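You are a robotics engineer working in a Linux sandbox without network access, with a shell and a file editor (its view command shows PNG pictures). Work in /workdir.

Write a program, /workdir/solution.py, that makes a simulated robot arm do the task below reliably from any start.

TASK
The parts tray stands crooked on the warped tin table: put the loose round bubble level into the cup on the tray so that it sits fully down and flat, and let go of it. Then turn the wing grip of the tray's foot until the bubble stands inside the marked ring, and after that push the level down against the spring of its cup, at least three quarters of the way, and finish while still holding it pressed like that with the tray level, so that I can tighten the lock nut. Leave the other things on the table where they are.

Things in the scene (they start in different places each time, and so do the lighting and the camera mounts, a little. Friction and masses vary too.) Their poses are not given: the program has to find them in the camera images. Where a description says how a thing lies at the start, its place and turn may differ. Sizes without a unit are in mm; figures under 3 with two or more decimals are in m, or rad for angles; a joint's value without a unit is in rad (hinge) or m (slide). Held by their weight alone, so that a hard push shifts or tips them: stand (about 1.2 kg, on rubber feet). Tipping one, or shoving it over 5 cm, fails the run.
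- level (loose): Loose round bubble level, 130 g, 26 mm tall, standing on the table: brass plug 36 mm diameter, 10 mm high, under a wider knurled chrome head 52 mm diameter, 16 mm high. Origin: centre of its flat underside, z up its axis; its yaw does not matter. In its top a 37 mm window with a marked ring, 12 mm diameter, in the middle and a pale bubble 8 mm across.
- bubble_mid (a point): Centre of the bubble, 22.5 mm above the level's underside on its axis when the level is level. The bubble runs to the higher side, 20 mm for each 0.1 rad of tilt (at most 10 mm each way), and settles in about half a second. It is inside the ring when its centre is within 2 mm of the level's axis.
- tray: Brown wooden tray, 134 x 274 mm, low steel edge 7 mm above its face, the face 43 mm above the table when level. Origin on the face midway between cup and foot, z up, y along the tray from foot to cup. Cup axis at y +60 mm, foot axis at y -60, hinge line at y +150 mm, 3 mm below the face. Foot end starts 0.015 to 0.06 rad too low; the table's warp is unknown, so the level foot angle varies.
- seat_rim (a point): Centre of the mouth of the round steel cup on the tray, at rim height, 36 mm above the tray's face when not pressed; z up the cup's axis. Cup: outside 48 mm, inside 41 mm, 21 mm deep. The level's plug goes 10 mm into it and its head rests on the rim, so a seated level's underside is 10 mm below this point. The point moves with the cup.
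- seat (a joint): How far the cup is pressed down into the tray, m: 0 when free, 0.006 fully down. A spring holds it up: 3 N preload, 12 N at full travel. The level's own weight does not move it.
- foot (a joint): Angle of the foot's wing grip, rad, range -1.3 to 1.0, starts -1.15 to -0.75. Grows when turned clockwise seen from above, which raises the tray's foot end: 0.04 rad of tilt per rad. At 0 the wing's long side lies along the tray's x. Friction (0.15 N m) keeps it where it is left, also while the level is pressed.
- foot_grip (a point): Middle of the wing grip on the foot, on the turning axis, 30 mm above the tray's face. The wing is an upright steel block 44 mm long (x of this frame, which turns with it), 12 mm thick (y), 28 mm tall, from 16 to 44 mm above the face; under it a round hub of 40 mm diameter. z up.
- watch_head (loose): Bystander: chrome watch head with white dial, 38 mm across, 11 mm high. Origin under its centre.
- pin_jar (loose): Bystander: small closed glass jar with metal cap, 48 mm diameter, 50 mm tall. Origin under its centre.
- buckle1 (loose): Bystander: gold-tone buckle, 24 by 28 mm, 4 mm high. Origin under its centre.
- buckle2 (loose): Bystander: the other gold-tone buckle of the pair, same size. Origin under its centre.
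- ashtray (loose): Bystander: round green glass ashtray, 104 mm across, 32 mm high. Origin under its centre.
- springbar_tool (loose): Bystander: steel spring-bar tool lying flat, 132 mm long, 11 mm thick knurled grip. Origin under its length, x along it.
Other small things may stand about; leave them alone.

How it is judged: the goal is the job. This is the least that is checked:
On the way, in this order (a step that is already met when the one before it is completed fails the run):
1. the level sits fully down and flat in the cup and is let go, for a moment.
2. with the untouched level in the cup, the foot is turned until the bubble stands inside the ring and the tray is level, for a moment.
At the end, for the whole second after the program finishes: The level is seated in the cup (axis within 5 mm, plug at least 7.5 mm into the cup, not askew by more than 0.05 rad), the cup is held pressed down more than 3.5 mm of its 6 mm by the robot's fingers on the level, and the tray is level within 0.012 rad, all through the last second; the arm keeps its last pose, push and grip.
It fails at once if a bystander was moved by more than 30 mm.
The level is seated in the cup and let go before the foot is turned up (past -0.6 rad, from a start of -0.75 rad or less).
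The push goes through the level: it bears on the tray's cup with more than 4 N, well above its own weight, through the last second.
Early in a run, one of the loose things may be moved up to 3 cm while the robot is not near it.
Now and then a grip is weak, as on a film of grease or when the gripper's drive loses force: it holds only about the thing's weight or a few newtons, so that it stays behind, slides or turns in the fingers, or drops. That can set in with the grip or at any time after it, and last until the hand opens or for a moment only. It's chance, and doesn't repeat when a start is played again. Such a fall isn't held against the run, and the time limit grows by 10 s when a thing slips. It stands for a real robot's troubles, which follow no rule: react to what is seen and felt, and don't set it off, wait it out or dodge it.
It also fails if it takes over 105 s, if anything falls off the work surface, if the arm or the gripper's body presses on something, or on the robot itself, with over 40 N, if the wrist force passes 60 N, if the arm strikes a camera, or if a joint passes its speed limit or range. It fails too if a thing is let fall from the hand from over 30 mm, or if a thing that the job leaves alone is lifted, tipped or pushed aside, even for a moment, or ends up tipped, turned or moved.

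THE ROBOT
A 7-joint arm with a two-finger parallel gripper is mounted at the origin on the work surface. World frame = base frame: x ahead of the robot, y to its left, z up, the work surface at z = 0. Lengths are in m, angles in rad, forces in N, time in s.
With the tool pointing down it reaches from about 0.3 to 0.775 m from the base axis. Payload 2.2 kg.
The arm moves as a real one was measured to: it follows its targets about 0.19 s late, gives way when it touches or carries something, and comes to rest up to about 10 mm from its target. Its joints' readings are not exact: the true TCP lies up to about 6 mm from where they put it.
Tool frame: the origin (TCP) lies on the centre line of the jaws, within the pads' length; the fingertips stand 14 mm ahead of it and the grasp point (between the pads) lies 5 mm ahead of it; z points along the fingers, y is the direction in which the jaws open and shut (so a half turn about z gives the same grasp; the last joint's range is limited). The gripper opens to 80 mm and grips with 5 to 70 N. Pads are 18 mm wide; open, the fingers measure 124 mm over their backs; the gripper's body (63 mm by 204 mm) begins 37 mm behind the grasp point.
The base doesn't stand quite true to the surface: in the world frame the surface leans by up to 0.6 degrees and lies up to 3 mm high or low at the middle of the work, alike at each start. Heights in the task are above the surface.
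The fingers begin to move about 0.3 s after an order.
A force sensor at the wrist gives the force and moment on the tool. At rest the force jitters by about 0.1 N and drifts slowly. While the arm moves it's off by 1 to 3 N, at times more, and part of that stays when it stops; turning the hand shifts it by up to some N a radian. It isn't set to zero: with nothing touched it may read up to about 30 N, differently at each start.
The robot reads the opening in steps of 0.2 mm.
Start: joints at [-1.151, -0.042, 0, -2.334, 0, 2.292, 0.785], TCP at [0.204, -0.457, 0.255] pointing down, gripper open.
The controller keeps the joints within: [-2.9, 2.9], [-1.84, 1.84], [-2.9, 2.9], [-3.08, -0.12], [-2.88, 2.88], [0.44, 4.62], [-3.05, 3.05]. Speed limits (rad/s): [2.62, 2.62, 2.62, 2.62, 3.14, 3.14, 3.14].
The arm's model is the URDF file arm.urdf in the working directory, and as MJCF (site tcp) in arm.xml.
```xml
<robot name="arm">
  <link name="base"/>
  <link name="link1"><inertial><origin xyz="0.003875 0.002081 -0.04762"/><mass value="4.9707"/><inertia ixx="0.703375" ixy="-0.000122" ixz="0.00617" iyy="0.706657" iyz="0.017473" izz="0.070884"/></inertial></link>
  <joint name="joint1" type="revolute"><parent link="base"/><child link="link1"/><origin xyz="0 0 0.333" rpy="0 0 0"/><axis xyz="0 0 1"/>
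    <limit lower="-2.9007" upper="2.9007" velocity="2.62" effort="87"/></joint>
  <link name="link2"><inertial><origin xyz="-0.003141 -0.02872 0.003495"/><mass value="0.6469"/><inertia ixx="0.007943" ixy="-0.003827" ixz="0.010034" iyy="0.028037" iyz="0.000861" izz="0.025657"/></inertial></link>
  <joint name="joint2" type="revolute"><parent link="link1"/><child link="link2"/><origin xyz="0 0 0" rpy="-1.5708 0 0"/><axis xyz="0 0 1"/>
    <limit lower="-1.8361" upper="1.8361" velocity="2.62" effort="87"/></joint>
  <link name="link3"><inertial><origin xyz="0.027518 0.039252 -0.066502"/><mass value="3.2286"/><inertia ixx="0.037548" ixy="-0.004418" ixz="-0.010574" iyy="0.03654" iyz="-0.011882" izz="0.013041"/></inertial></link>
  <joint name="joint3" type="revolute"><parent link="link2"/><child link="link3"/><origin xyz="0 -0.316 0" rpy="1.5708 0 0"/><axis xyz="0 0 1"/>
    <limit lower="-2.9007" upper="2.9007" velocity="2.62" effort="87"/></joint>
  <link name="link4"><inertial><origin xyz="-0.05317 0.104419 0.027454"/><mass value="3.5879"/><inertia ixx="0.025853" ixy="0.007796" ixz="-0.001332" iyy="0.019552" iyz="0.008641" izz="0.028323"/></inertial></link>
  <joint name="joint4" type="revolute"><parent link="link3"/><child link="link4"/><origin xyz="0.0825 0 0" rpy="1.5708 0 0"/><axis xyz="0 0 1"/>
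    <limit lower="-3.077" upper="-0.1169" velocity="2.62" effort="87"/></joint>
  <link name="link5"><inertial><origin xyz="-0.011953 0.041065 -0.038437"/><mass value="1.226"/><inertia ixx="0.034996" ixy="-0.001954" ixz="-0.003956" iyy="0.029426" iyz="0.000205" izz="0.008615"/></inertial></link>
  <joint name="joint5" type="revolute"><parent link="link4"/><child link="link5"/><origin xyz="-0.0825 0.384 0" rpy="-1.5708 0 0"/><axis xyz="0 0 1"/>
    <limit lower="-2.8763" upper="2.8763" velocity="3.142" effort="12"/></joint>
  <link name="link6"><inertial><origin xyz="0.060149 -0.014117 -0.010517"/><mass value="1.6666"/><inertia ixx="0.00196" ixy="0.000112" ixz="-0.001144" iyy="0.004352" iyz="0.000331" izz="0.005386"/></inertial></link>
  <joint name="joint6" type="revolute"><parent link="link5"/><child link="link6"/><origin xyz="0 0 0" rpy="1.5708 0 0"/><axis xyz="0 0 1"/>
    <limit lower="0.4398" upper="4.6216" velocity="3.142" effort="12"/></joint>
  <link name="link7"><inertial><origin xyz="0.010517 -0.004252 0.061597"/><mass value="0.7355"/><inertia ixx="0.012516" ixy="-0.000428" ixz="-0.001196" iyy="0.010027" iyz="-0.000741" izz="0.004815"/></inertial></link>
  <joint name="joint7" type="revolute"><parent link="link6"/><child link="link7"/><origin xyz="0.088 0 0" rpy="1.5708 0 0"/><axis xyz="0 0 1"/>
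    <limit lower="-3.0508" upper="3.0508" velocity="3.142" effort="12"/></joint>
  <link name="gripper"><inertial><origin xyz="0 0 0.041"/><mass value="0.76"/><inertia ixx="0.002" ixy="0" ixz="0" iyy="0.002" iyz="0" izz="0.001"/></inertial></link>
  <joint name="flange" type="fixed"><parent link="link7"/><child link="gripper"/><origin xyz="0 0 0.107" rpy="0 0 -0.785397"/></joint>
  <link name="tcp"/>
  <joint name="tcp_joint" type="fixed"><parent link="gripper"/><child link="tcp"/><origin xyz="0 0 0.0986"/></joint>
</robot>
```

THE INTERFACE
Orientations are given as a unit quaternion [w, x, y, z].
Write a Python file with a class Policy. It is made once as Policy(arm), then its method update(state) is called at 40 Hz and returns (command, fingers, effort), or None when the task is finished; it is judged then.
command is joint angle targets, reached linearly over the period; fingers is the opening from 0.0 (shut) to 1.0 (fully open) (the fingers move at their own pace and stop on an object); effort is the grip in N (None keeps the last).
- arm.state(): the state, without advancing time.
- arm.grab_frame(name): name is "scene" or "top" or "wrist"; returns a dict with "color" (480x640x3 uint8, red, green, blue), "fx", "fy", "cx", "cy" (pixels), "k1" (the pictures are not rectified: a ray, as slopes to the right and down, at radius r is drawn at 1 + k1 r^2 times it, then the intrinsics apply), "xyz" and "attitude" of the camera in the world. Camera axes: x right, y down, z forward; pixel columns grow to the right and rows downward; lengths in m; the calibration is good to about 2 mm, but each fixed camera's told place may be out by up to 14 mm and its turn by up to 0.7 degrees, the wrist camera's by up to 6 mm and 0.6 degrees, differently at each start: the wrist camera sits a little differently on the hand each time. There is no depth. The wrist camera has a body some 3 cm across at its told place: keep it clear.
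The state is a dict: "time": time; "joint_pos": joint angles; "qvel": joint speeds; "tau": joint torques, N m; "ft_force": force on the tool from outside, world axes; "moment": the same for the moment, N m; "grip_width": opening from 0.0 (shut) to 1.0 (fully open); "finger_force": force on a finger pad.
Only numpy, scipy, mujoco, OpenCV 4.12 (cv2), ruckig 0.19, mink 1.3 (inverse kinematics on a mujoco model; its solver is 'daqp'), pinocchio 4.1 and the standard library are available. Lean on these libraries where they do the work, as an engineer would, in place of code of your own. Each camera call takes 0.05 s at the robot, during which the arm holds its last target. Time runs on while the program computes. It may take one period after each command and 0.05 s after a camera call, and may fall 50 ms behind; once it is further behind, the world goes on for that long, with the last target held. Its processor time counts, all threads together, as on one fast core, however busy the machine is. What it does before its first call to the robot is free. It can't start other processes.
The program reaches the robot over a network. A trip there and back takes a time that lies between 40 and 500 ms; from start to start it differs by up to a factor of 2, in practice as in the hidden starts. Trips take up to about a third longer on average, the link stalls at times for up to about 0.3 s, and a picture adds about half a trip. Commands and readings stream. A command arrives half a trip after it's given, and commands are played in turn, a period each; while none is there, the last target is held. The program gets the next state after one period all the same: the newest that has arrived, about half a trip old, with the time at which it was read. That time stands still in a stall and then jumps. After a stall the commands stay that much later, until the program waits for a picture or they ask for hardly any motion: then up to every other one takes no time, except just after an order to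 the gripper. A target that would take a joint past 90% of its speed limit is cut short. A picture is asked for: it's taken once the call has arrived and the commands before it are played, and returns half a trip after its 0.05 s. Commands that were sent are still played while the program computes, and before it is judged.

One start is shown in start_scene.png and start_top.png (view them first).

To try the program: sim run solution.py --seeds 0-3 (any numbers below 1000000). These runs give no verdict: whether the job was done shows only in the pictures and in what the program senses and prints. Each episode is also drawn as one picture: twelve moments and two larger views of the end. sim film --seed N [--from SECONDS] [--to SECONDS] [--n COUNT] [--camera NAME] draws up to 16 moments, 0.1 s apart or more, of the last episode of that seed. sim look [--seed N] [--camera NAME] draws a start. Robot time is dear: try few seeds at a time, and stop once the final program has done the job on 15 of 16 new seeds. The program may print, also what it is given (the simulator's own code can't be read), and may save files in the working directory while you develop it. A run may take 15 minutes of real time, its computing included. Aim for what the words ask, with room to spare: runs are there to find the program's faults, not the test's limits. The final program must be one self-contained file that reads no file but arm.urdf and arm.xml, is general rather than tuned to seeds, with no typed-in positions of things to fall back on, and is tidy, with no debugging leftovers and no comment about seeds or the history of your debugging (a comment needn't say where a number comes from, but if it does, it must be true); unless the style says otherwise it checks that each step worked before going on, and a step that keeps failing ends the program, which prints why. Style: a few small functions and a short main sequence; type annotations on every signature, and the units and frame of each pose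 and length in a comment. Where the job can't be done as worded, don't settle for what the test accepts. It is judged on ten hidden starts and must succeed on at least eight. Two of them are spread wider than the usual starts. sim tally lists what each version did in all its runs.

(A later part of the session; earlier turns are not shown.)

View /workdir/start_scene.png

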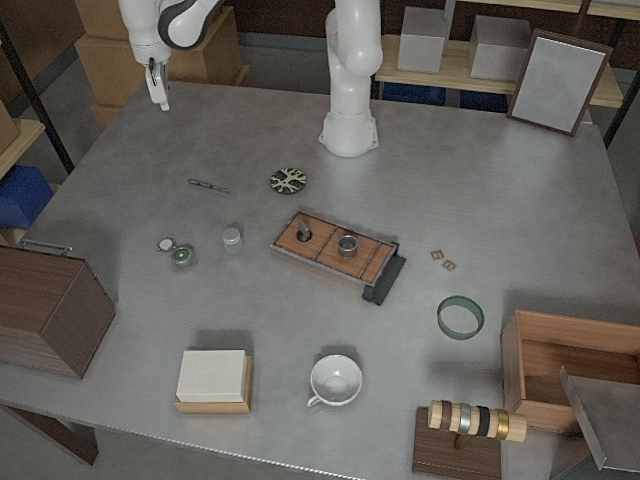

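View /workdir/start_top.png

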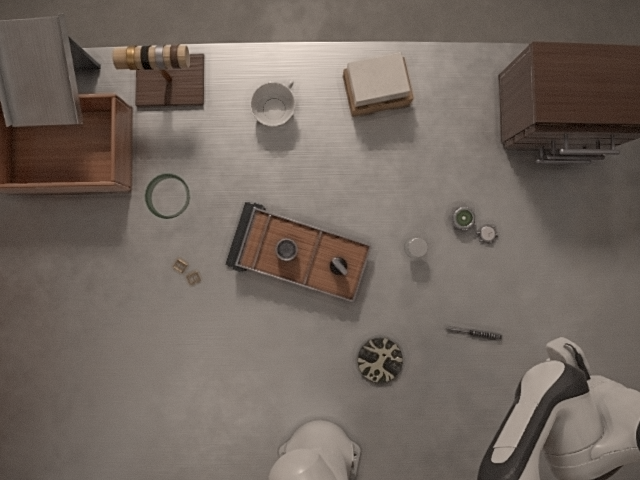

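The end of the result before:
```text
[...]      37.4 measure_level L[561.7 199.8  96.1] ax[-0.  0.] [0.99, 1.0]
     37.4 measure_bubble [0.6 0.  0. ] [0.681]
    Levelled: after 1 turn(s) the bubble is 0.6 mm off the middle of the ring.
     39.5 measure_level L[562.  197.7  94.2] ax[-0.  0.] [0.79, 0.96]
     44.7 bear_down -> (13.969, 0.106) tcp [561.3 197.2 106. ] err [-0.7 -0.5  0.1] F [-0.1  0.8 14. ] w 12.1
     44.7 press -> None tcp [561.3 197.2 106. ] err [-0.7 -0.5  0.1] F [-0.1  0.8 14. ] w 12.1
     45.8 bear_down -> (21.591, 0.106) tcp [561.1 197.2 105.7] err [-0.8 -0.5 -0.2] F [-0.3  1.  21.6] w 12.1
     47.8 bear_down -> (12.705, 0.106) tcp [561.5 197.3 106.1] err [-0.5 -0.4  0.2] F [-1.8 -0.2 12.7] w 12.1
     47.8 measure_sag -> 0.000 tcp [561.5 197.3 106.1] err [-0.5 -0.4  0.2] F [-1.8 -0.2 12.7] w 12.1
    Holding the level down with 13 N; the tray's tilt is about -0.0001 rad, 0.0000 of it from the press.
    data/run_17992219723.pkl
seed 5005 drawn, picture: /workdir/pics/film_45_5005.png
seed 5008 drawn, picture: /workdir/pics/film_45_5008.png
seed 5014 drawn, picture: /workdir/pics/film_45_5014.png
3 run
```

```bash
cd /workdir && awk 'length>120 {print FILENAME": "FNR": "length}' solution.py; cat -n solution.py | sed -n 1,430p
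```

```bash
cd /workdir && cat -n solution.py | sed -n 430,850p
```

```text
solution.py: 721: 121
     1	"""Seat the bubble level in the tray's cup, level the tray with its foot, and hold the level pressed.
     2	
     3	Lengths are in m, angles in rad, forces in N. Positions are in the world (base) frame unless a
     4	comment names another. The tool always points down; its yaw is the heading of its x axis, which
     5	is the side that carries the wrist camera.
     6	"""
     7	
     8	from collections.abc import Callable, Generator, Iterable
     9	from itertools import chain
    10	from typing import Any, NamedTuple, TypeVar
    11	
    12	import cv2
    13	import mink
    14	import mujoco
    15	import numpy as np
    16	import ruckig
    17	from scipy.optimize import least_squares
    18	from scipy.spatial.transform import Rotation
    19	
    20	Array = np.ndarray
    21	Result = TypeVar("Result")
    22	Steps = Generator[None, None, Result]  # yields once per control period
    23	
    24	PERIOD = 0.025  # s
    25	UP = np.array([0.0, 0.0, 1.0])
    26	TRIES = 4
    27	HURRY_TIME = 76.0  # s; from then on there is little time left for further turns of the foot
    28	
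    29	# The arm's springs, and most of its dry friction, as fitted to its torque and angle readings.
    30	JOINT_STIFFNESS = np.diag([49.0, 47.0, 45.0, 24.0, 25.0, 26.0, 16.0])  # N m/rad
    31	TOOL_STIFFNESS = np.diag([250.0, 250.0, 250.0, 7.0, 7.0, 7.0])  # N/m, N m/rad
    32	JOINT_FRICTION = np.array([0.5, 0.85, 0.5, 0.65, 0.5, 0.7, 0.3])  # N m
    33	
    34	# The hand, in the tool frame (m).
    35	FULL_OPENING = 0.080
    36	FINGERTIP = 0.014  # along z
    37	CAMERA_AHEAD = 0.072  # along x
    38	HAND_BOXES = (  # middle in x, half size in x, half size in y, underside above the fingertips
    39	    (0.0, 0.011, 0.058, 0.0),  # fingers
    40	    (0.0, 0.032, 0.102, 0.046),  # body
    41	    (0.062, 0.034, 0.026, 0.070),  # camera
    42	)
    43	
    44	# The level (m; heights above its underside).
    45	LEVEL_HEIGHT = 0.026
    46	PLUG_HEIGHT = 0.010
    47	WINDOW_HEIGHT = 0.0223
    48	WINDOW_RADIUS = 0.0191  # of the edge as the camera sees it
    49	RING_RADIUS = 0.00612  # of the middle of the line
    50	HEAD_DIAMETER = 0.052
    51	GRIP_HEIGHT = 0.013  # of the fingertips: above the low things on the table
    52	LEVEL_WEIGHT = 1.3  # N
    53	BUBBLE_RUN = 0.2  # m per rad of tilt
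    54	RING_PLAY = 0.002  # how far off the axis the bubble is still inside the ring
    55	
    56	# The tray (m; heights above its face, y from its origin towards the cup).
    57	FACE_HEIGHT = 0.043  # above the table
    58	CUP_Y, FOOT_Y, HINGE_Y = 0.060, -0.060, 0.150
    59	RIM_HEIGHT = 0.036
    60	RIM_RADIUS = 0.0238  # of the edge as the camera sees it
    61	WING_HEIGHT = 0.044
    62	WING_THICKNESS = 0.012
    63	WING_DEPTH = 0.019  # how far the fingertips reach down the wing
    64	FOOT_RANGE = (-1.3, 1.0)  # rad, clockwise from the tray's x axis
    65	FOOT_START = -0.95  # rad, middle of its range of starting angles
    66	TILT_PER_TURN = 0.04  # rad per rad
    67	SEAT_TRAVEL = 0.006
    68	WING_SLACK = 0.06  # rad by which the hand turns before the wing follows
    69	PRESS_FORCE = 13.0  # N; with the level's weight, 2 N more than the spring takes to go fully down
    70	CONTACT_GIVE = 5e-5  # m/N by which fingertips, level and cup give when the tray itself does not
    71	PRESSED_TILT = 0.007  # rad; more than this under the press is taken out with the foot
    72	
    73	SURVEY_HEIGHT = 0.2  # m, TCP above the table
    74	CARRY_HEIGHT = 0.052  # m, TCP above the cup's rim
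    75	PICK_OPENING = 0.072  # m
    76	WING_OPENING = 0.056  # m, clears the wing whichever way it stands
    77	PRESS_OPENING = 0.012  # m, puts the fingertips on the window's frame and leaves the bubble in sight
    78	GRIP_FORCE = 40.0  # N
    79	
    80	
    81	class Failed(Exception):
    82	    """A step that did not work; the message says why."""
    83	
    84	
    85	def heading(yaw: float) -> Array:
    86	    return np.array([np.cos(yaw), np.sin(yaw), 0.0])
    87	
    88	
    89	def pointing_down(yaw: float) -> Array:
    90	    """Rotation from the tool frame to the world."""
    91	    return np.column_stack([heading(yaw), heading(yaw - np.pi / 2), -UP])
    92	
    93	
    94	def at_height(point: Array, z: float) -> Array:
    95	    return np.array([point[0], point[1], z])
    96	
    97	
    98	def apart(a: Array, b: Array) -> float:
    99	    """Horizontal distance between two points."""
   100	    return float(np.hypot(a[0] - b[0], a[1] - b[1]))
   101	
   102	
   103	def leaning(slope: Array) -> Array:
   104	    """Unit vector that leans from the vertical by `slope` towards x and y."""
   105	    return np.array([slope[0], slope[1], 1.0]) / np.sqrt(1 + slope[0] ** 2 + slope[1] ** 2)
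   106	
   107	
   108	class Level(NamedTuple):
   109	    window: Array  # centre of the window, world (m)
   110	    axis: Array  # unit vector up its axis, world
   111	
   112	    @property
   113	    def underside(self) -> Array:
   114	        return self.window - WINDOW_HEIGHT * self.axis
   115	
   116	
   117	class Tray(NamedTuple):
   118	    rim: Array  # centre of the cup's mouth, world (m)
   119	    yaw: float  # heading of the tray's x axis (rad)
   120	    droop: float = 0.0  # how far the foot end is too low (rad)
   121	    foot: float = FOOT_START  # angle of the wing (rad)
   122	
   123	    def point(self, x: float, y: float, z: float) -> Array:
   124	        """World position of a point given in the tray's frame (m)."""
   125	        turn = Rotation.from_euler("xz", [self.droop, self.yaw])
   126	        return self.rim + turn.apply([x, y - CUP_Y, z - RIM_HEIGHT])
   127	
   128	
   129	# ---------------------------------------------------------------- pictures
   130	
   131	
   132	class View(NamedTuple):
   133	    rgb: Array
   134	    focal: Array  # px
   135	    centre: Array  # px
   136	    k1: float
   137	    position: Array  # of the camera, world (m)
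   138	    rotation: Array  # from the camera frame to the world
   139	
   140	    def project(self, points: Array) -> Array:
   141	        """Pixels at which world points (m) are drawn."""
   142	        local = (points - self.position) @ self.rotation
   143	        slopes = local[..., :2] / np.maximum(local[..., 2:], 1e-3)
   144	        radius2 = np.minimum((slopes**2).sum(-1, keepdims=True), 2.0)
   145	        return slopes * (1 + self.k1 * radius2) * self.focal + self.centre
   146	
   147	
   148	def greenness(rgb: Array) -> Array:
   149	    red, green, blue = np.moveaxis(rgb, -1, 0)
   150	    return (green - blue - 1.5 * np.maximum(red - green, 0)) / (red + green + blue + 30)
   151	
   152	
   153	def brownness(rgb: Array) -> Array:
   154	    return (rgb[..., 0] - rgb[..., 2]) / (rgb.sum(-1) + 30)
   155	
   156	
   157	def sample(image: Array, pixels: Array, border: int = cv2.BORDER_REPLICATE) -> Array:
   158	    return cv2.remap(image, pixels.astype(np.float32), None, cv2.INTER_LINEAR, borderMode=border)
   159	
   160	
   161	def flat_grid(half: float, cell: float) -> Array:
   162	    """Square of horizontal offsets (m), `half` each way; rows run along x and columns along y."""
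   163	    ticks = cell * np.arange(-round(half / cell), round(half / cell) + 1)
   164	    return np.stack(np.meshgrid(ticks, ticks, [0.0], indexing="ij"), -1)[:, :, 0]
   165	
   166	
   167	def match(view: View, image: Array, pattern: Callable[[Array, Array], Array], size: float, near: Array,
   168	          radius: float, cell: float, yaws: Iterable[float] = (0.0,)) -> tuple[float, Array, float]:
   169	    """Best contrast, place and yaw of a flat pattern within `radius` of `near`, at the height of `near`.
   170	
   171	    pattern(x, y) is > 0 where the image should be high and < 0 where it should be low, for points
   172	    in the pattern's own frame (m) up to `size` from its origin.
   173	    """
   174	    offsets, patch = flat_grid(radius + size, cell), flat_grid(size, cell)
   175	    plan = sample(image, view.project(near + offsets), cv2.BORDER_CONSTANT)
   176	    outside = np.linalg.norm(offsets, axis=-1) > radius
   177	    best = (-np.inf, near, 0.0)
   178	    for yaw in yaws:
   179	        signs = pattern(patch @ heading(yaw), patch @ heading(yaw + np.pi / 2))
   180	        kernel = (signs > 0) / (signs > 0).sum() - (signs < 0) / (signs < 0).sum()
   181	        contrast = np.where(outside, -np.inf, cv2.filter2D(plan, -1, kernel.astype(np.float32)))
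   182	        if contrast.max() > best[0]:
   183	            best = (float(contrast.max()), near + offsets.reshape(-1, 3)[contrast.argmax()], yaw)
   184	    return best
   185	
   186	
   187	def spot(radius: float, gap: float, size: float) -> Callable[[Array, Array], Array]:
   188	    """Pattern of a disc of `radius` in a surround that reaches from `gap` to `size` (m)."""
   189	    return lambda x, y: np.select([np.hypot(x, y) < r for r in (radius, gap, size)], [1, 0, -1])
   190	
   191	
   192	def fit_outline(view: View, shade: Array, outline: Callable[[Array], Array], spread: list[float],
   193	                slack: int) -> tuple[Array, float]:
   194	    """Parameters that lay an outline on the picture's edges, and the share of it that found one.
   195	
   196	    outline(parameters) gives two rows of 3D points: on the edge, and just off it on the side where
   197	    `shade` is higher. The parameters are expected at 0 +- `spread`, the outline within `slack` px.
   198	    """
   199	    def drawn(scaled: Array) -> tuple[Array, Array]:
   200	        edge, beside = view.project(outline(scaled * spread))
   201	        return edge, (beside - edge) / np.linalg.norm(beside - edge, axis=1, keepdims=True)
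   202	
   203	    def misfit(scaled: Array) -> Array:
   204	        return ((drawn(scaled)[0] - found) * normal).sum(1)
   205	
   206	    shade = cv2.GaussianBlur(shade, (0, 0), 0.8)
   207	    scaled = np.zeros(len(spread))
   208	    edge, normal = drawn(scaled)
   209	    zoomed = edge + np.linspace(-0.08, 0.08, 9)[:, None, None] * (edge - edge.mean(0))
   210	    placings = (zoomed + flat_grid(slack, 3.0)[..., :2].reshape(-1, 1, 1, 2)).reshape(-1, *edge.shape)
   211	    rise = sample(shade, placings + 4 * normal) - sample(shade, placings - 4 * normal)
   212	    edge = placings[np.minimum(rise, 0.6).sum(1).argmax()]
   213	    for span in (9, 6, 4, 3):  # px searched to either side
   214	        steps = np.arange(-span - 1, span + 1.01, 0.25)
   215	        profile = sample(shade, edge[:, None] + steps[:, None] * normal[:, None])
   216	        rise = profile[:, 8:] - profile[:, :-8]
   217	        found = edge + steps[4 + rise.argmax(1), None] * normal
   218	        scaled = least_squares(lambda s: np.r_[misfit(s), s], scaled, loss="cauchy" if span < 9 else "soft_l1",
   219	                               max_nfev=10).x
   220	        edge, normal = drawn(scaled)
   221	    return scaled * spread, float(np.mean((abs(misfit(scaled)) < 1.5) & (rise.max(1) > 0.06)))
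   222	
   223	
   224	def circle(centre: Array, radius: float, axis: Array = UP, middle: float = 0.0, arc: float = np.pi) -> Array:
   225	    """Outline of a circle, higher outside, over the headings `middle` +- `arc`."""
   226	    angles = middle + np.linspace(-arc, arc, 80, endpoint=False)
   227	    rays = np.cross(np.column_stack([-np.sin(angles), np.cos(angles), 0 * angles]), axis)
   228	    rays /= np.linalg.norm(rays, axis=1, keepdims=True)
   229	    return centre + radius * np.stack([rays, 1.02 * rays])
   230	
   231	
   232	def pad_outline() -> Array:
   233	    """Outline of the dark pads of the open fingers, lighter outside, in the tool frame (m)."""
   234	    rows = []
   235	    for side in (-1, 1):
   236	        # mm: along the tip, up the back of the pad, and across its upper end
   237	        corners = np.array([[8.7, 42, 12], [8.7, 49.3, 12], [8.7, 49.3, -2.3], [-8.7, 48.3, -2.3], [-8.7, 42, -2.3]])
   238	        for start, end, outward in zip(corners, corners[1:], ([0, 0, 1], [0, 1, 0], [0, 1, 0], [-1, 0, 0])):
   239	            edge = np.linspace(start, end, 12)[1:-1]
   240	            rows.append(np.stack([edge, edge + 0.1 * np.array(outward)]) * [1, side, 1] / 1000)
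   241	    return np.concatenate(rows, axis=1)
   242	
   243	
   244	def find_tray(view: View, near: Array, radius: float, cell: float, yaws: Array) -> Tray:
   245	    """The tray's rough pose, from its wooden face and the gaps that cup and foot leave in it."""
   246	    def pattern(x: Array, y: Array) -> Array:
   247	        beyond = np.maximum(abs(x) - 0.063, abs(y - 0.017) - 0.133)
   248	        fittings = (np.hypot(x, y - CUP_Y) < 0.024) | (np.hypot(x, y - FOOT_Y) < 0.020)
   249	        return np.select([fittings, beyond < 0, beyond < 0.010], [-1, 1, -1])
   250	
   251	    wood = np.clip((brownness(view.rgb) - 0.05) / 0.1, 0, 1)
   252	    contrast, origin, yaw = match(view, wood, pattern, 0.18, at_height(near, FACE_HEIGHT), radius, cell, yaws)
   253	    if contrast < 0.3:
   254	        raise Failed("the tray is not in sight")
   255	    return Tray(origin + CUP_Y * heading(yaw + np.pi / 2) + RIM_HEIGHT * UP, yaw)
   256	
   257	
   258	def refind_tray(view: View, tray: Tray) -> Tray:
   259	    """The rough pose, in a wrist picture, of a tray that is within a few cm of `tray`."""
   260	    return find_tray(view, tray.point(0, 0, 0), 0.07, 0.002, tray.yaw + np.arange(-0.16, 0.17, 0.02))
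   261	
   262	
   263	def spot_level(view: View, near: Array, radius: float, heights: Iterable[float]) -> Array | None:
   264	    """Rough place of the level's green window, trying it at each of `heights`."""
   265	    green = np.clip(greenness(cv2.GaussianBlur(view.rgb, (0, 0), 0.7)), 0, 0.15)
   266	    green = cv2.morphologyEx(green, cv2.MORPH_CLOSE, np.ones((5, 5)))  # fills in the bubble
   267	    disc = cv2.getStructuringElement(cv2.MORPH_ELLIPSE, (11, 11))
   268	    green = cv2.morphologyEx(green, cv2.MORPH_OPEN, disc)  # drops the ashtray's thin wall
   269	    matches = [match(view, green, spot(0.017, 0.021, 0.030), 0.030, at_height(near, z), radius, 0.002) for z in heights]
   270	    contrast, window, _ = max(matches, key=lambda m: m[0])
   271	    return window if contrast > 0.013 else None
   272	
   273	
   274	def fit_window(view: View, near: Array, lean: float, slack: int) -> tuple[Level, float]:
   275	    """The level's pose from the edge of its window, and the share of it found; `lean` is the tilt expected."""
   276	    change, share = fit_outline(view, np.log(view.rgb[..., 2] + 15),
   277	                                lambda c: circle(near + c[:3], WINDOW_RADIUS, leaning(c[3:])),
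   278	                                [0.01, 0.01, 0.02, lean, lean], slack)
   279	    return Level(near + change[:3], leaning(change[3:])), share
   280	
   281	
   282	def fit_ring(view: View, level: Level) -> Level | None:
   283	    """The pose refined on both sides of the thin marked ring, which has no parallax against the bubble."""
   284	    def outline(change: Array) -> Array:
   285	        centre, half_line = level.window + change[:3], 0.0005 + change[3]
   286	        inner = circle(centre, RING_RADIUS - half_line, level.axis)
   287	        inner[1] = 2 * inner[0] - inner[1]
   288	        return np.concatenate([circle(centre, RING_RADIUS + half_line, level.axis), inner], axis=1)
   289	
   290	    shade = np.log(view.rgb[..., 1] + 15)
   291	    liquid = np.percentile(sample(shade, view.project(circle(level.window, 0.009, level.axis))), 60)
   292	    change, share = fit_outline(view, np.minimum(shade, np.float32(liquid)), outline, [0.004, 0.004, 0.006, 0.0003], 16)
   293	    return level._replace(window=level.window + change[:3]) if share > 0.5 else None
   294	
   295	
   296	def measure_level(view: View, near: Array, slack: int = 16) -> Level | None:
   297	    """The pose of the level whose window is expected at `near`; upright unless it clearly leans."""
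   298	    level, share = fit_window(view, near, 1e-5, slack)
   299	    if share < 0.7:
   300	        leant, leant_share = fit_window(view, near, 0.2, slack)
   301	        if leant_share > share and leant.axis[2] < np.cos(0.15):
   302	            level, share = leant, leant_share
   303	    inside = sample(view.rgb, view.project(circle(level.window, 0.013, level.axis)))
   304	    if share < 0.35 or np.median(greenness(inside)) < 0.02:
   305	        return None
   306	    ring_resolved = np.linalg.norm(level.window - view.position) < 0.16
   307	    return fit_ring(view, level) if ring_resolved else level
   308	
   309	
   310	def measure_bubble(view: View, level: Level) -> Array | None:
   311	    """The bubble's offset from the level's axis (m, world axes)."""
   312	    contrast, bubble, _ = match(view, np.log(view.rgb[..., 2] + 15), spot(0.0037, 0.0043, 0.006), 0.006,
   313	                                level.window, 0.013, 0.0002)
   314	    return bubble - level.window if contrast > 0.15 else None
   315	
   316	
   317	def measure_rim(view: View, near: Array, slack: int, front: float | None = None) -> Array | None:
   318	    """Centre of the cup's mouth; with `front`, from the arc at that heading and at the height of `near`."""
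   319	    middle, arc, rise = (0.0, np.pi, 0.02) if front is None else (front, 1.1, 1e-5)
   320	    change, share = fit_outline(view, 4 * brownness(view.rgb), lambda c: circle(near + c, RIM_RADIUS, UP, middle, arc),
   321	                                [0.01, 0.01, rise], slack)
   322	    return near + change if share > 0.55 else None
   323	
   324	
   325	def measure_wing(view: View, tray: Tray) -> tuple[Array, float] | None:
   326	    """Middle (m) and heading of the wing's top face."""
   327	    def pattern(x: Array, y: Array) -> Array:
   328	        beyond = np.maximum(abs(x) - 0.0215, abs(y) - 0.0055)
   329	        return np.select([beyond < 0, beyond < 0.004], [1, -1])
   330	
   331	    steel = (view.rgb[..., 2] - 0.6 * view.rgb[..., 0]) / 100
   332	    _, top, yaw = match(view, steel, pattern, 0.028, tray.point(0, FOOT_Y, WING_HEIGHT), 0.02, 0.001,
   333	                        tray.yaw - np.arange(*FOOT_RANGE, 0.1))
   334	    contrast, top, yaw = match(view, steel, pattern, 0.028, top, 0.003, 0.0004, yaw + np.arange(-0.1, 0.11, 0.02))
   335	    return (top, yaw) if contrast > 0.1 else None
   336	
   337	
   338	def jar_caps(view: View, level: Level) -> Array:
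   339	    """Points around the few round edges near the level that could be the cap of the 50 mm tall jar."""
   340	    offsets, patch = flat_grid(0.17, 0.001), flat_grid(0.026, 0.001)
   341	    grid = at_height(level.window, 0.05) + offsets
   342	    grey = np.log(view.rgb.mean(-1) + 15)
   343	    crisp = cv2.GaussianBlur(grey, (0, 0), 0.8) - cv2.GaussianBlur(grey, (0, 0), 4.0)  # without the soft shadows
   344	    along_x, along_y = np.gradient(sample(crisp, view.project(grid)))
   345	    direction = (along_x + 1j * along_y) ** 2 / (along_x**2 + along_y**2 + 0.006**2)  # angle doubled: either polarity
   346	    ring = abs(np.linalg.norm(patch, axis=-1) - 0.0232) < 0.001
   347	    kernel = ring * np.exp(2j * np.arctan2(patch[..., 1], patch[..., 0])) / ring.sum()
   348	    roundness = sum(cv2.filter2D(part(direction), -1, part(kernel)) for part in (np.real, np.imag))
   349	    roundness *= abs(np.linalg.norm(offsets, axis=-1) - 0.097) < 0.048
   350	    caps = [np.empty((0, 3))]
   351	    while roundness.max() > 0.4 and len(caps) <= 4:
   352	        centre = grid.reshape(-1, 3)[roundness.argmax()]
   353	        caps.append(circle(centre, 0.025)[0])
   354	        roundness *= np.linalg.norm(grid - centre, axis=-1) > 0.04
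   355	    return np.vstack(caps)
   356	
   357	
   358	def obstacles(view: View, level: Level, tray: Tray) -> list[tuple[float, Array]]:
   359	    """What stands around the level: groups of points on the tops of things, each with a weight."""
   360	    def seen(image: Array, z: float) -> Array:
   361	        return sample(image, view.project(ground + z * UP), cv2.BORDER_CONSTANT)
   362	
   363	    offsets = flat_grid(0.16, 0.002)
   364	    ground = at_height(level.window, 0.0) + offsets
   365	    local = (ground - tray.point(0, 0.027, 0)) @ pointing_down(tray.yaw)
   366	    beyond_tray = np.maximum(abs(local[..., 0]) - 0.069, abs(local[..., 1]) - 0.149)
   367	    elsewhere = (beyond_tray > 0.035) & (np.linalg.norm(offsets, axis=-1) > 0.04)
   368	    grey = cv2.GaussianBlur(np.log(view.rgb.mean(-1) + 15), (0, 0), 1.5)
   369	    edges = elsewhere & (seen(np.hypot(*np.gradient(grey)), 0.011) > 0.045)
   370	    brown = cv2.blur(brownness(view.rgb), (9, 9))
   371	    wood = seen(brown, FACE_HEIGHT) > np.median(brown) + 0.06
   372	    furniture = elsewhere & wood
   373	    fittings = [circle(tray.rim, 0.024)[0], circle(tray.point(0, FOOT_Y, WING_HEIGHT), 0.03)[0]]
   374	    groups = [(1.0, ground[(beyond_tray < 0) | (wood & (beyond_tray <= 0.035))] + (FACE_HEIGHT + 0.007) * UP),
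   375	              (1.0, np.vstack(fittings)),
   376	              (1.0, jar_caps(view, level)),
   377	              (0.6, ground[furniture] + 0.18 * UP),
   378	              (0.3, ground[edges] + 0.011 * UP),  # most likely a low thing,
   379	              (0.1, ground[edges] + 0.18 * UP)]  # but it may be a tall one
   380	    return [(weight, points) for weight, points in groups if len(points)]
   381	
   382	
   383	def clearest_yaw(view: View, level: Level, tray: Tray) -> float:
   384	    """The tool yaw at which the hand, down at the level, stays furthest from everything else."""
   385	    groups = obstacles(view, level, tray)
   386	    tips = at_height(level.window, level.underside[2] + GRIP_HEIGHT)
   387	
   388	    def risk(yaw: float) -> float:
   389	        total = 0.01 * abs(yaw - tray.yaw)
   390	        for weight, points in groups:
   391	            x, y, below = ((points[::1 + len(points) // 1500] - tips) @ pointing_down(yaw)).T
   392	            for middle, half_x, half_y, above in HAND_BOXES:
   393	                gaps = np.maximum([abs(x - middle) - half_x, abs(y) - half_y, 1.5 * (below + above)], 0)
   394	                total += weight * np.exp(-np.linalg.norm(gaps, axis=0).min() / 0.01)
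   395	        return total
   396	
   397	    return min(np.arctan2(tips[1], tips[0]) + np.arange(-2.0, 3.6, 0.1), key=risk)  # within the last joint's range
   398	
   399	
   400	# ---------------------------------------------------------------- the robot
   401	
   402	
   403	class Robot:
   404	    """Cartesian moves, the gripper and the cameras, on top of the joint-target interface."""
   405	
   406	    def __init__(self, arm: Any) -> None:
   407	        model = mujoco.MjModel.from_xml_path("arm.xml")
   408	        self.sensed, self.planned = mink.Configuration(model), mink.Configuration(model)
   409	        self.tool_task = mink.FrameTask("tcp", "site", 1.0, 1.0)
   410	        self.elbow_task = mink.PostureTask(model, [0, 0, 0.02, 0, 0, 0, 0])
   411	        self.elbow_task.set_target(np.zeros(7))
   412	        self.arm, self.state = arm, arm.state()
   413	        self.planned.update(self.state["joint_pos"])
   414	        position, rotation = self.tool()
   415	        self.pose = np.r_[position, np.arctan2(rotation[1, 0], rotation[0, 0])]  # wanted TCP (m) and yaw
   416	        self.home = self.pose.copy()
   417	        self.goal = self.planned.q  # wanted joint angles, trim included
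   418	        self.trim = np.zeros(7)  # rad, takes out the error that is left at rest
   419	        self.drag = np.zeros(7)  # -1 to 1, the way each joint last moved
   420	        self.push = 0.0  # N, downward
   421	        self.opening = FULL_OPENING  # m
   422	        self.free_force = self.state["ft_force"]  # N, the reading with nothing touched
   423	        self.trip = 0.3  # s, there and back over the network
   424	        self.mount_fix = (np.zeros(3), np.eye(3))  # true wrist camera pose in the frame of the told one
   425	
   426	    def tool(self) -> tuple[Array, Array]:
   427	        """Position (m) and rotation of the tool in the world, by the joint readings."""
   428	        self.sensed.update(self.state["joint_pos"])
   429	        pose = self.sensed.get_transform_frame_to_world("tcp", "site")
   430	        return pose.translation(), pose.rotation().as_matrix()
```

```text
   430	        return pose.translation(), pose.rotation().as_matrix()
   431	
   432	    def width(self) -> float:
   433	        return self.state["grip_width"] * FULL_OPENING
   434	
   435	    def contact(self) -> Array:
   436	        """Force on the tool (N, world axes) since the last picture."""
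   437	        return self.state["ft_force"] - self.free_force
   438	
   439	    def command(self) -> tuple[Array, float, float]:
   440	        """Joint targets for the wanted pose, led by enough to overcome friction and to give the push."""
   441	        rotation = mink.SO3.from_matrix(pointing_down(self.pose[3]))
   442	        self.tool_task.set_target(mink.SE3.from_rotation_and_translation(rotation, self.pose[:3]))
   443	        for _ in range(2):
   444	            step = mink.solve_ik(self.planned, [self.tool_task, self.elbow_task], 1.0, "daqp", 1e-6)
   445	            self.planned.integrate_inplace(step, 1.0)
   446	        goal = self.planned.q + self.trim
   447	        self.drag = np.clip(self.drag + (goal - self.goal) / 0.001, -1, 1)
   448	        self.goal = goal
   449	        jacobian = self.planned.get_frame_jacobian("tcp", "site")  # tool axes
   450	        stiffness = JOINT_STIFFNESS + jacobian.T @ TOOL_STIFFNESS @ jacobian
   451	        lead = np.linalg.solve(stiffness, JOINT_FRICTION * self.drag + jacobian[2] * self.push)
   452	        return goal + lead, self.opening / FULL_OPENING, GRIP_FORCE
   453	
   454	    def move(self, position: Array, yaw: float | None = None, speed: float = 0.35, spin: float = 1.7) -> Steps[None]:
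   455	        """Lead the TCP in a straight line to `position` (m), at up to `speed` (m/s) and `spin` (rad/s)."""
   456	        plan, path = ruckig.InputParameter(4), ruckig.Trajectory(4)
   457	        plan.current_position = self.pose
   458	        plan.target_position = [*position, self.pose[3] if yaw is None else yaw]
   459	        plan.max_velocity = [speed] * 3 + [spin]
   460	        plan.max_acceleration = [0.7] * 3 + [3.5]
   461	        plan.max_jerk = [4.0] * 3 + [15.0]
   462	        plan.synchronization = ruckig.Synchronization.Phase
   463	        ruckig.Ruckig(4).calculate(plan, path)
   464	        for time in np.arange(PERIOD, path.duration + PERIOD, PERIOD):
   465	            self.pose = np.array(path.at_time(min(time, path.duration))[0])
   466	            yield
   467	
   468	    def rise(self, z: float) -> Steps[None]:
   469	        yield from self.move(at_height(self.pose, max(z, self.pose[2])))
   470	
   471	    def lean(self, force: float, seconds: float) -> Steps[None]:
   472	        """Ramp the downward push to `force` (N)."""
   473	        for self.push in np.linspace(self.push, force, round(seconds / PERIOD)):
   474	            yield
   475	
   476	    def wait(self, seconds: float) -> Steps[None]:
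   477	        yield
   478	        end = self.state["time"] + seconds
   479	        while self.state["time"] < end:
   480	            yield
   481	
   482	    def rest(self) -> Steps[None]:
   483	        """Wait until the commands so far have been played and the arm is still."""
   484	        yield from self.wait(self.trip + 0.25)
   485	        end = self.state["time"] + 1.0
   486	        while abs(self.state["qvel"]).max() > 0.008 and self.state["time"] < end:
   487	            yield
   488	
   489	    def settle(self, tolerance: float) -> Steps[bool]:
   490	        """Trim the TCP to within `tolerance` (m) of the wanted pose; False if something is in the way."""
   491	        yield from self.rest()
   492	        for _ in range(5):
   493	            if np.linalg.norm(self.contact()) > 8.0:
   494	                return False
   495	            if np.linalg.norm(self.tool()[0] - self.pose[:3]) < tolerance:
   496	                break
   497	            error = self.planned.q - self.state["joint_pos"]
   498	            for _ in range(4):
   499	                self.trim += 0.2 * error
   500	                yield
   501	            yield from self.rest()
   502	        return np.linalg.norm(self.tool()[0] - self.pose[:3]) < 3 * tolerance
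   503	
   504	    def grip(self, opening: float) -> Steps[None]:
   505	        """Send the fingers to `opening` (m) and wait until they stop."""
   506	        self.opening = opening
   507	        yield from self.wait(self.trip + 0.4)
   508	        before = np.inf
   509	        while abs(self.width() - before) > 0.0005:
   510	            before = self.width()
   511	            yield from self.wait(0.12)
   512	
   513	    def look(self, camera: str = "wrist") -> View:
   514	        """Take a picture; the hand must be touching nothing, as the force sensor is zeroed too."""
   515	        asked = self.arm.state()["time"]
   516	        frame = self.arm.grab_frame(camera)
   517	        self.state = self.arm.state()
   518	        self.trip += 0.4 * ((self.state["time"] - asked - 0.05) / 1.5 - self.trip)
   519	        self.free_force = self.state["ft_force"]
   520	        position = np.array(frame["xyz"])
   521	        rotation = Rotation.from_quat(frame["attitude"], scalar_first=True).as_matrix()
   522	        if camera == "wrist":
   523	            position, rotation = position + rotation @ self.mount_fix[0], rotation @ self.mount_fix[1]
   524	        return View(frame["color"].astype(np.float32), np.array([frame["fx"], frame["fy"]]),
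   525	                    np.array([frame["cx"], frame["cy"]]), frame["k1"], position, rotation)
   526	
   527	    def look_from(self, position: Array, yaw: float | None = None) -> Steps[View]:
   528	        yield from self.move(position, yaw)
   529	        yield from self.rest()
   530	        return self.look()
   531	
   532	    def align_camera(self, view: View) -> bool:
   533	        """Correct the wrist camera's mount by where the open pads appear in `view`, taken at rest."""
   534	        position, rotation = self.tool()
   535	        pads = position + pad_outline() @ rotation.T - view.position
   536	
   537	        def turned(change: Array) -> Array:
   538	            return Rotation.from_rotvec(change[3] * UP).as_matrix()
   539	
   540	        change, share = fit_outline(view, np.log(view.rgb.max(-1) + 30),
   541	                                    lambda c: view.position + (pads - c[:3]) @ turned(c), [0.006] * 3 + [0.01], 50)
   542	        if share > 0.65:
   543	            self.mount_fix = (view.rotation.T @ change[:3], view.rotation.T @ turned(change) @ view.rotation)
   544	        return share > 0.65
   545	
   546	
   547	# ---------------------------------------------------------------- the job
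   548	
   549	
   550	def survey_tray(robot: Robot, tray: Tray) -> Steps[Tray]:
   551	    """Calibrate the wrist camera and measure the roughly known tray with it."""
   552	    aligned = robot.align_camera(robot.look())
   553	    for attempt in range(TRIES):
   554	        above = at_height(tray.point(-0.04, 0.04 - 0.02 * attempt, 0), 0.17)
   555	        view = yield from robot.look_from(above, tray.yaw)
   556	        if not aligned:
   557	            aligned = robot.align_camera(view)
   558	            continue
   559	        tray = refind_tray(view, tray)
   560	        rim = measure_rim(view, tray.rim, 30)
   561	        if rim is not None:
   562	            return tray._replace(rim=rim)
   563	    raise Failed("the cup could not be measured" if aligned else "the wrist camera does not show the finger pads")
   564	
   565	
   566	def search_table(robot: Robot) -> Steps[Array]:
   567	    """Rough place of the level in the top camera's picture, taken with the arm out of the way."""
   568	    yield from robot.move(robot.home[:3], robot.home[3])
   569	    view = robot.look("top")
   570	    window = spot_level(view, view.position, 0.6, [WINDOW_HEIGHT + FACE_HEIGHT / 2])
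   571	    if window is None:
   572	        raise Failed("the level is not in sight, or no longer stands upright")
   573	    return window
   574	
   575	
   576	def survey_level(robot: Robot, near: Array) -> Steps[tuple[Level, View]]:
   577	    """The level's pose and the picture that it came from; looks first above `near`, then everywhere."""
   578	    for attempt in range(3):
   579	        yield from robot.rise(SURVEY_HEIGHT - 0.04)
   580	        if attempt == 1:
   581	            near = yield from search_table(robot)
   582	        yaw = 0.5 * attempt
   583	        view = yield from robot.look_from(at_height(near, SURVEY_HEIGHT), yaw)
   584	        window = spot_level(view, near, 0.15, WINDOW_HEIGHT + np.arange(0, 0.09, 0.02))
   585	        level = None if window is None else measure_level(view, window)
   586	        if level is not None:
   587	            return level, view
   588	    raise Failed("the level's window could not be measured")
   589	
   590	
   591	def holds_level(robot: Robot) -> bool:
   592	    return abs(robot.width() - HEAD_DIAMETER) < 0.006
   593	
   594	
   595	def pick(robot: Robot, level: Level, yaw: float, tray: Tray) -> Steps[bool]:
   596	    """Grip the level's head and lift it above the tray's fittings; True if it came along."""
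   597	    robot.opening = PICK_OPENING
   598	    yield from robot.move(at_height(level.window, SURVEY_HEIGHT - 0.01), yaw)
   599	    view = yield from robot.look_from(level.window + 0.055 * UP)
   600	    window = spot_level(view, level.window, 0.04, [level.window[2]])
   601	    level = None if window is None else measure_level(view, window)
   602	    if level is None or apart(level.window, robot.pose) > 0.012:
   603	        return False
   604	    tcp = level.window + (GRIP_HEIGHT + FINGERTIP - WINDOW_HEIGHT) * UP  # at the grip, world (m)
   605	    yield from robot.move(tcp + 0.035 * UP)
   606	    yield from robot.move(tcp, speed=0.06)
   607	    if not (yield from robot.settle(0.002)):
   608	        return False
   609	    yield from robot.grip(0.0)
   610	    if not holds_level(robot):
   611	        return False
   612	    yield from robot.lean(-LEVEL_WEIGHT, 0.1)
   613	    yield from robot.rise(tray.rim[2] + CARRY_HEIGHT)
   614	    yield from robot.wait(robot.trip)
   615	    return holds_level(robot)
   616	
   617	
   618	def lower_and_release(robot: Robot, tcp: Array) -> Steps[bool]:
   619	    """Lower the held level until the TCP is at `tcp` and let go; False, still held, if it stops short."""
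   620	    yield from robot.move(tcp, speed=0.03)
   621	    yield from robot.lean(1.0, 0.2)
   622	    yield from robot.rest()
   623	    arrived = robot.tool()[0][2] < tcp[2] + 0.005
   624	    if arrived:
   625	        yield from robot.grip(PICK_OPENING)
   626	    yield from robot.lean(0.0 if arrived else -LEVEL_WEIGHT, 0.1)
   627	    return arrived
   628	
   629	
   630	def carry(robot: Robot, position: Array, yaw: float) -> Steps[Array | None]:
   631	    """Move the held level; returns None, or where the TCP was when the level left the fingers."""
   632	    lost_at = None
   633	    for _ in chain(robot.rise(position[2]), robot.move(position, yaw), robot.rest()):
   634	        if lost_at is None and not holds_level(robot):
   635	            lost_at = robot.tool()[0]
   636	        yield
   637	    return lost_at
   638	
   639	
   640	def insert(robot: Robot, tray: Tray) -> Steps[tuple[Tray, Array | None]]:
   641	    """Put the held level into the cup and let go.
   642	
   643	    Returns the tray as last seen, and where the level went (m), or None if it is still held.
   644	    """
   645	    for attempt in range(TRIES):
   646	        lost_at = yield from carry(robot, tray.rim + (CARRY_HEIGHT + 0.003 * attempt) * UP, tray.yaw)
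   647	        if lost_at is not None:
   648	            return tray, lost_at
   649	        view, tcp = robot.look(), robot.tool()[0]
   650	        seen = refind_tray(view, tray)
   651	        rim = measure_rim(view, tray.rim, 24, tray.yaw) if apart(seen.rim, tray.rim) < 0.008 else None
   652	        if rim is None:
   653	            tray = seen._replace(rim=at_height(seen.rim, tray.rim[2]))
   654	            continue
   655	        tray = tray._replace(rim=rim)
   656	        level = measure_level(view, tcp - 0.005 * UP, 50)
   657	        bubble = level and measure_bubble(view, level)
   658	        if bubble is None:
   659	            continue
   660	        if np.linalg.norm(bubble) > 0.009:  # it hangs askew
   661	            break
   662	        on_rim = tcp + rim - level.underside  # TCP with the plug at the cup's mouth, world (m)
   663	        yield from robot.move(on_rim + 0.006 * UP, speed=0.06)
   664	        yield from robot.settle(0.0009)
   665	        if (yield from lower_and_release(robot, on_rim - PLUG_HEIGHT * UP)):
   666	            return tray, rim
   667	    return tray, None
   668	
   669	
   670	def put_back(robot: Robot, place: Array, yaw: float) -> Steps[Array]:
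   671	    """Stand the held level on the table at `place` (m) so that it can be gripped afresh; returns the place."""
   672	    yield from carry(robot, at_height(place, robot.pose[2]), yaw)
   673	    tcp = place + (GRIP_HEIGHT + FINGERTIP) * UP
   674	    yield from robot.move(tcp + 0.03 * UP)
   675	    yield from lower_and_release(robot, tcp)
   676	    return place
   677	
   678	
   679	def in_cup(level: Level, tray: Tray, play: float) -> bool:
   680	    """Whether the level is upright, over the cup, and within `play` (m) of resting its head on the rim."""
   681	    too_high = level.underside[2] + PLUG_HEIGHT - tray.rim[2]
   682	    return apart(level.window, tray.rim) < 0.02 and abs(too_high) < play and level.axis[2] > np.cos(0.15)
   683	
   684	
   685	def read_level(robot: Robot, tray: Tray, play: float = 0.0045) -> Steps[tuple[Level, Array] | None]:
   686	    """The level and its bubble's offset (m), seen from straight above; None unless it sits flat in the cup."""
   687	    window = tray.rim + (WINDOW_HEIGHT - PLUG_HEIGHT) * UP  # when seated, world (m)
   688	    yield from robot.rise(window[2] + 0.04)
   689	    for yaw in (tray.yaw, tray.yaw + 0.4):
   690	        view = yield from robot.look_from(window + 0.05 * UP - (CAMERA_AHEAD - 0.008) * heading(yaw), yaw)
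   691	        level = measure_level(view, window, 50)
   692	        bubble = measure_bubble(view, level) if level and in_cup(level, tray, play) else None
   693	        if bubble is not None and abs(bubble @ heading(tray.yaw)) < 0.004:  # the hinge allows no sideways tilt
   694	            return level, bubble
   695	    return None
   696	
   697	
   698	def seat_level(robot: Robot, tray: Tray, near: Array) -> Steps[Tray]:
   699	    """Bring the level from around `near` into the cup and see that it sits there; returns the tray as last seen."""
   700	    start = None  # where the level first stood, world (m), and the yaw of the grip there
   701	    for _ in range(TRIES):
   702	        level, view = yield from survey_level(robot, near)
   703	        near, yaw = level.window, clearest_yaw(view, level, tray)
   704	        start = start or (level.underside, yaw)
   705	        if apart(near, tray.rim) < 0.01 and (yield from read_level(robot, tray)):
   706	            return tray
   707	        if (yield from pick(robot, level, yaw, tray)):
   708	            tray, near = yield from insert(robot, tray)
   709	            if near is None:
   710	                near = yield from put_back(robot, *start)
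   711	        if robot.opening == 0.0:
   712	            robot.push = 0.0
   713	            yield from robot.grip(PICK_OPENING)
   714	        if apart(near, tray.rim) < 0.01 and (yield from read_level(robot, tray)):
   715	            return tray
   716	        print("The level is not in the cup; looking for it again.")
   717	    raise Failed("the level could not be seated in the cup")
   718	
   719	
   720	def turn_foot(robot: Robot, tray: Tray, lift: float) -> Steps[Tray]:
   721	    """Turn the wing so as to raise the tray's foot end by the angle `lift`; returns the tray with its new foot angle."""
   722	    robot.opening = WING_OPENING
   723	    above = at_height(tray.point(0, FOOT_Y, WING_HEIGHT), robot.pose[2])
   724	    view = yield from robot.look_from(above, tray.yaw - tray.foot)
   725	    wing = measure_wing(view, tray)
   726	    if wing is None:
   727	        return tray._replace(foot=tray.foot + 0.3)  # to look from another side next time
   728	    top, yaw = wing
   729	    tcp = top + (FINGERTIP - WING_DEPTH) * UP  # at the grip, world (m)
   730	    yield from robot.move(tcp + 0.03 * UP, yaw)
   731	    yield from robot.move(tcp, speed=0.06)
   732	    if (yield from robot.settle(0.002)):
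   733	        yield from robot.grip(0.0)
   734	        if abs(robot.width() - WING_THICKNESS) < 0.004:
   735	            yaw -= lift / TILT_PER_TURN + np.sign(lift) * WING_SLACK
   736	            yield from robot.move(tcp + (HINGE_Y - FOOT_Y) * lift * UP, yaw, spin=0.7)
   737	            yield from robot.rest()
   738	        yield from robot.grip(WING_OPENING)
   739	    return tray._replace(foot=tray.yaw - yaw)
   740	
   741	
   742	def level_tray(robot: Robot, tray: Tray, aim: float) -> Steps[Tray]:
   743	    """Turn the foot until the bubble shows a droop of `aim` (rad); returns the tray as it then stands."""
   744	    along = heading(tray.yaw + np.pi / 2)
   745	    for turns in range(TRIES + 1):
   746	        reading = yield from read_level(robot, tray, 0.012)  # a turn raises the cup by a few mm
   747	        if reading is None:
   748	            raise Failed("the level no longer sits in the cup")
   749	        level, bubble = reading
   750	        tray = tray._replace(rim=level.underside + PLUG_HEIGHT * UP, droop=float(bubble @ along) / BUBBLE_RUN)
   751	        allowed = RING_PLAY * (0.35 if robot.state["time"] < HURRY_TIME else 0.6)
   752	        if abs(tray.droop - aim) * BUBBLE_RUN < allowed or turns == TRIES:
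   753	            break
   754	        tray = yield from turn_foot(robot, tray, tray.droop - aim)
   755	    report = f"after {turns} turn(s) the bubble is {1000 * np.linalg.norm(bubble):.1f} mm off the middle of the ring"
   756	    if np.linalg.norm(bubble - aim * BUBBLE_RUN * along) > RING_PLAY:
   757	        raise Failed(report)
   758	    print(f"Levelled: {report}.")
   759	    return tray
   760	
   761	
   762	def bear_down(robot: Robot, wanted: float) -> Steps[tuple[float, float]]:
   763	    """Adjust the push until the wrist feels `wanted` (N); returns the force felt and the TCP's height (m)."""
   764	    for _ in range(TRIES):
   765	        yield from robot.lean(min(robot.push + wanted - robot.contact()[2], wanted + 8.0), 0.6)
   766	        yield from robot.rest()
   767	        if abs(robot.contact()[2] - wanted) < 1.2:
   768	            break
   769	    return float(robot.contact()[2]), float(robot.tool()[0][2])
   770	
   771	
   772	def press(robot: Robot, tray: Tray) -> Steps[None]:
   773	    """Push the level down with the fingertips until the cup's spring is fully down, and keep it there."""
   774	    window = tray.rim + (WINDOW_HEIGHT - PLUG_HEIGHT) * UP  # world (m)
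   775	    level = measure_level((yield from robot.look_from(window + 0.05 * UP)), window)
   776	    window = window if level is None else level.window
   777	    touch = window + (LEVEL_HEIGHT - WINDOW_HEIGHT + FINGERTIP) * UP  # TCP at first touch, world (m)
   778	    robot.opening = PRESS_OPENING
   779	    yield from robot.move(touch + 0.006 * UP, speed=0.06)
   780	    yield from robot.settle(0.0012)
   781	    robot.free_force = robot.state["ft_force"]
   782	    yield from robot.move(touch - SEAT_TRAVEL * UP, speed=0.02)
   783	    yield from robot.lean(PRESS_FORCE - 2.0, 0.8)
   784	    yield from robot.rest()
   785	    force, height = yield from bear_down(robot, PRESS_FORCE)
   786	    if force < PRESS_FORCE - 2.0 or touch[2] - height < 0.75 * SEAT_TRAVEL:
   787	        raise Failed(f"the fingertips went down only {1000 * (touch[2] - height):.1f} mm under {force:.0f} N")
   788	
   789	
   790	def measure_sag(robot: Robot) -> Steps[float]:
   791	    """The droop (rad) that the press adds, from how far the bottomed cup gives under a harder push.
   792	
   793	    The bubble can't tell, as the fingertips hold the level to their own tilt.
   794	    """
   795	    force, height = robot.contact()[2], robot.tool()[0][2]
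   796	    harder, lower = yield from bear_down(robot, PRESS_FORCE + 8.0)
   797	    yield from bear_down(robot, PRESS_FORCE)
   798	    give = (height - lower) / max(harder - force, 4.0)  # m/N
   799	    return max(give - CONTACT_GIVE, 0.0) * PRESS_FORCE / (HINGE_Y - CUP_Y)
   800	
   801	
   802	def job(robot: Robot) -> Steps[None]:
   803	    """The whole task; raises Failed at a step that keeps going wrong."""
   804	    top = robot.look("top")
   805	    tray = find_tray(top, top.position, 0.45, 0.005, np.arange(-np.pi, np.pi, 0.07))
   806	    near = spot_level(top, top.position, 0.6, [WINDOW_HEIGHT])
   807	    if near is None:
   808	        raise Failed("the level is not in sight")
   809	    tray = yield from survey_tray(robot, tray)
   810	    tray = yield from seat_level(robot, tray, near)
   811	    tray = yield from level_tray(robot, tray, 0.0)
   812	    yield from press(robot, tray)
   813	    sag = yield from measure_sag(robot)
   814	    if abs(tray.droop + sag) > PRESSED_TILT and robot.state["time"] < HURRY_TIME:
   815	        yield from robot.lean(0.0, 0.4)
   816	        tray = yield from level_tray(robot, tray, -0.65 * sag)  # near level both free and pressed
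   817	        yield from press(robot, tray)
   818	    print(f"Holding the level down with {robot.contact()[2]:.0f} N; "
   819	          f"the tray's tilt is about {tray.droop + sag:.4f} rad, {sag:.4f} of it from the press.")
   820	
   821	
   822	class Policy:
   823	    def __init__(self, arm: Any) -> None:
   824	        self.robot = Robot(arm)
   825	        self.steps = job(self.robot)
   826	
   827	    def update(self, state: dict[str, Any]) -> tuple[Array, float, float] | None:
   828	        self.robot.state = state
   829	        try:
   830	            next(self.steps)
   831	        except StopIteration:
   832	            return None
   833	        except Failed as reason:
   834	            print(f"Stopped: {reason}.")
   835	            return None
   836	        return self.robot.command()
```

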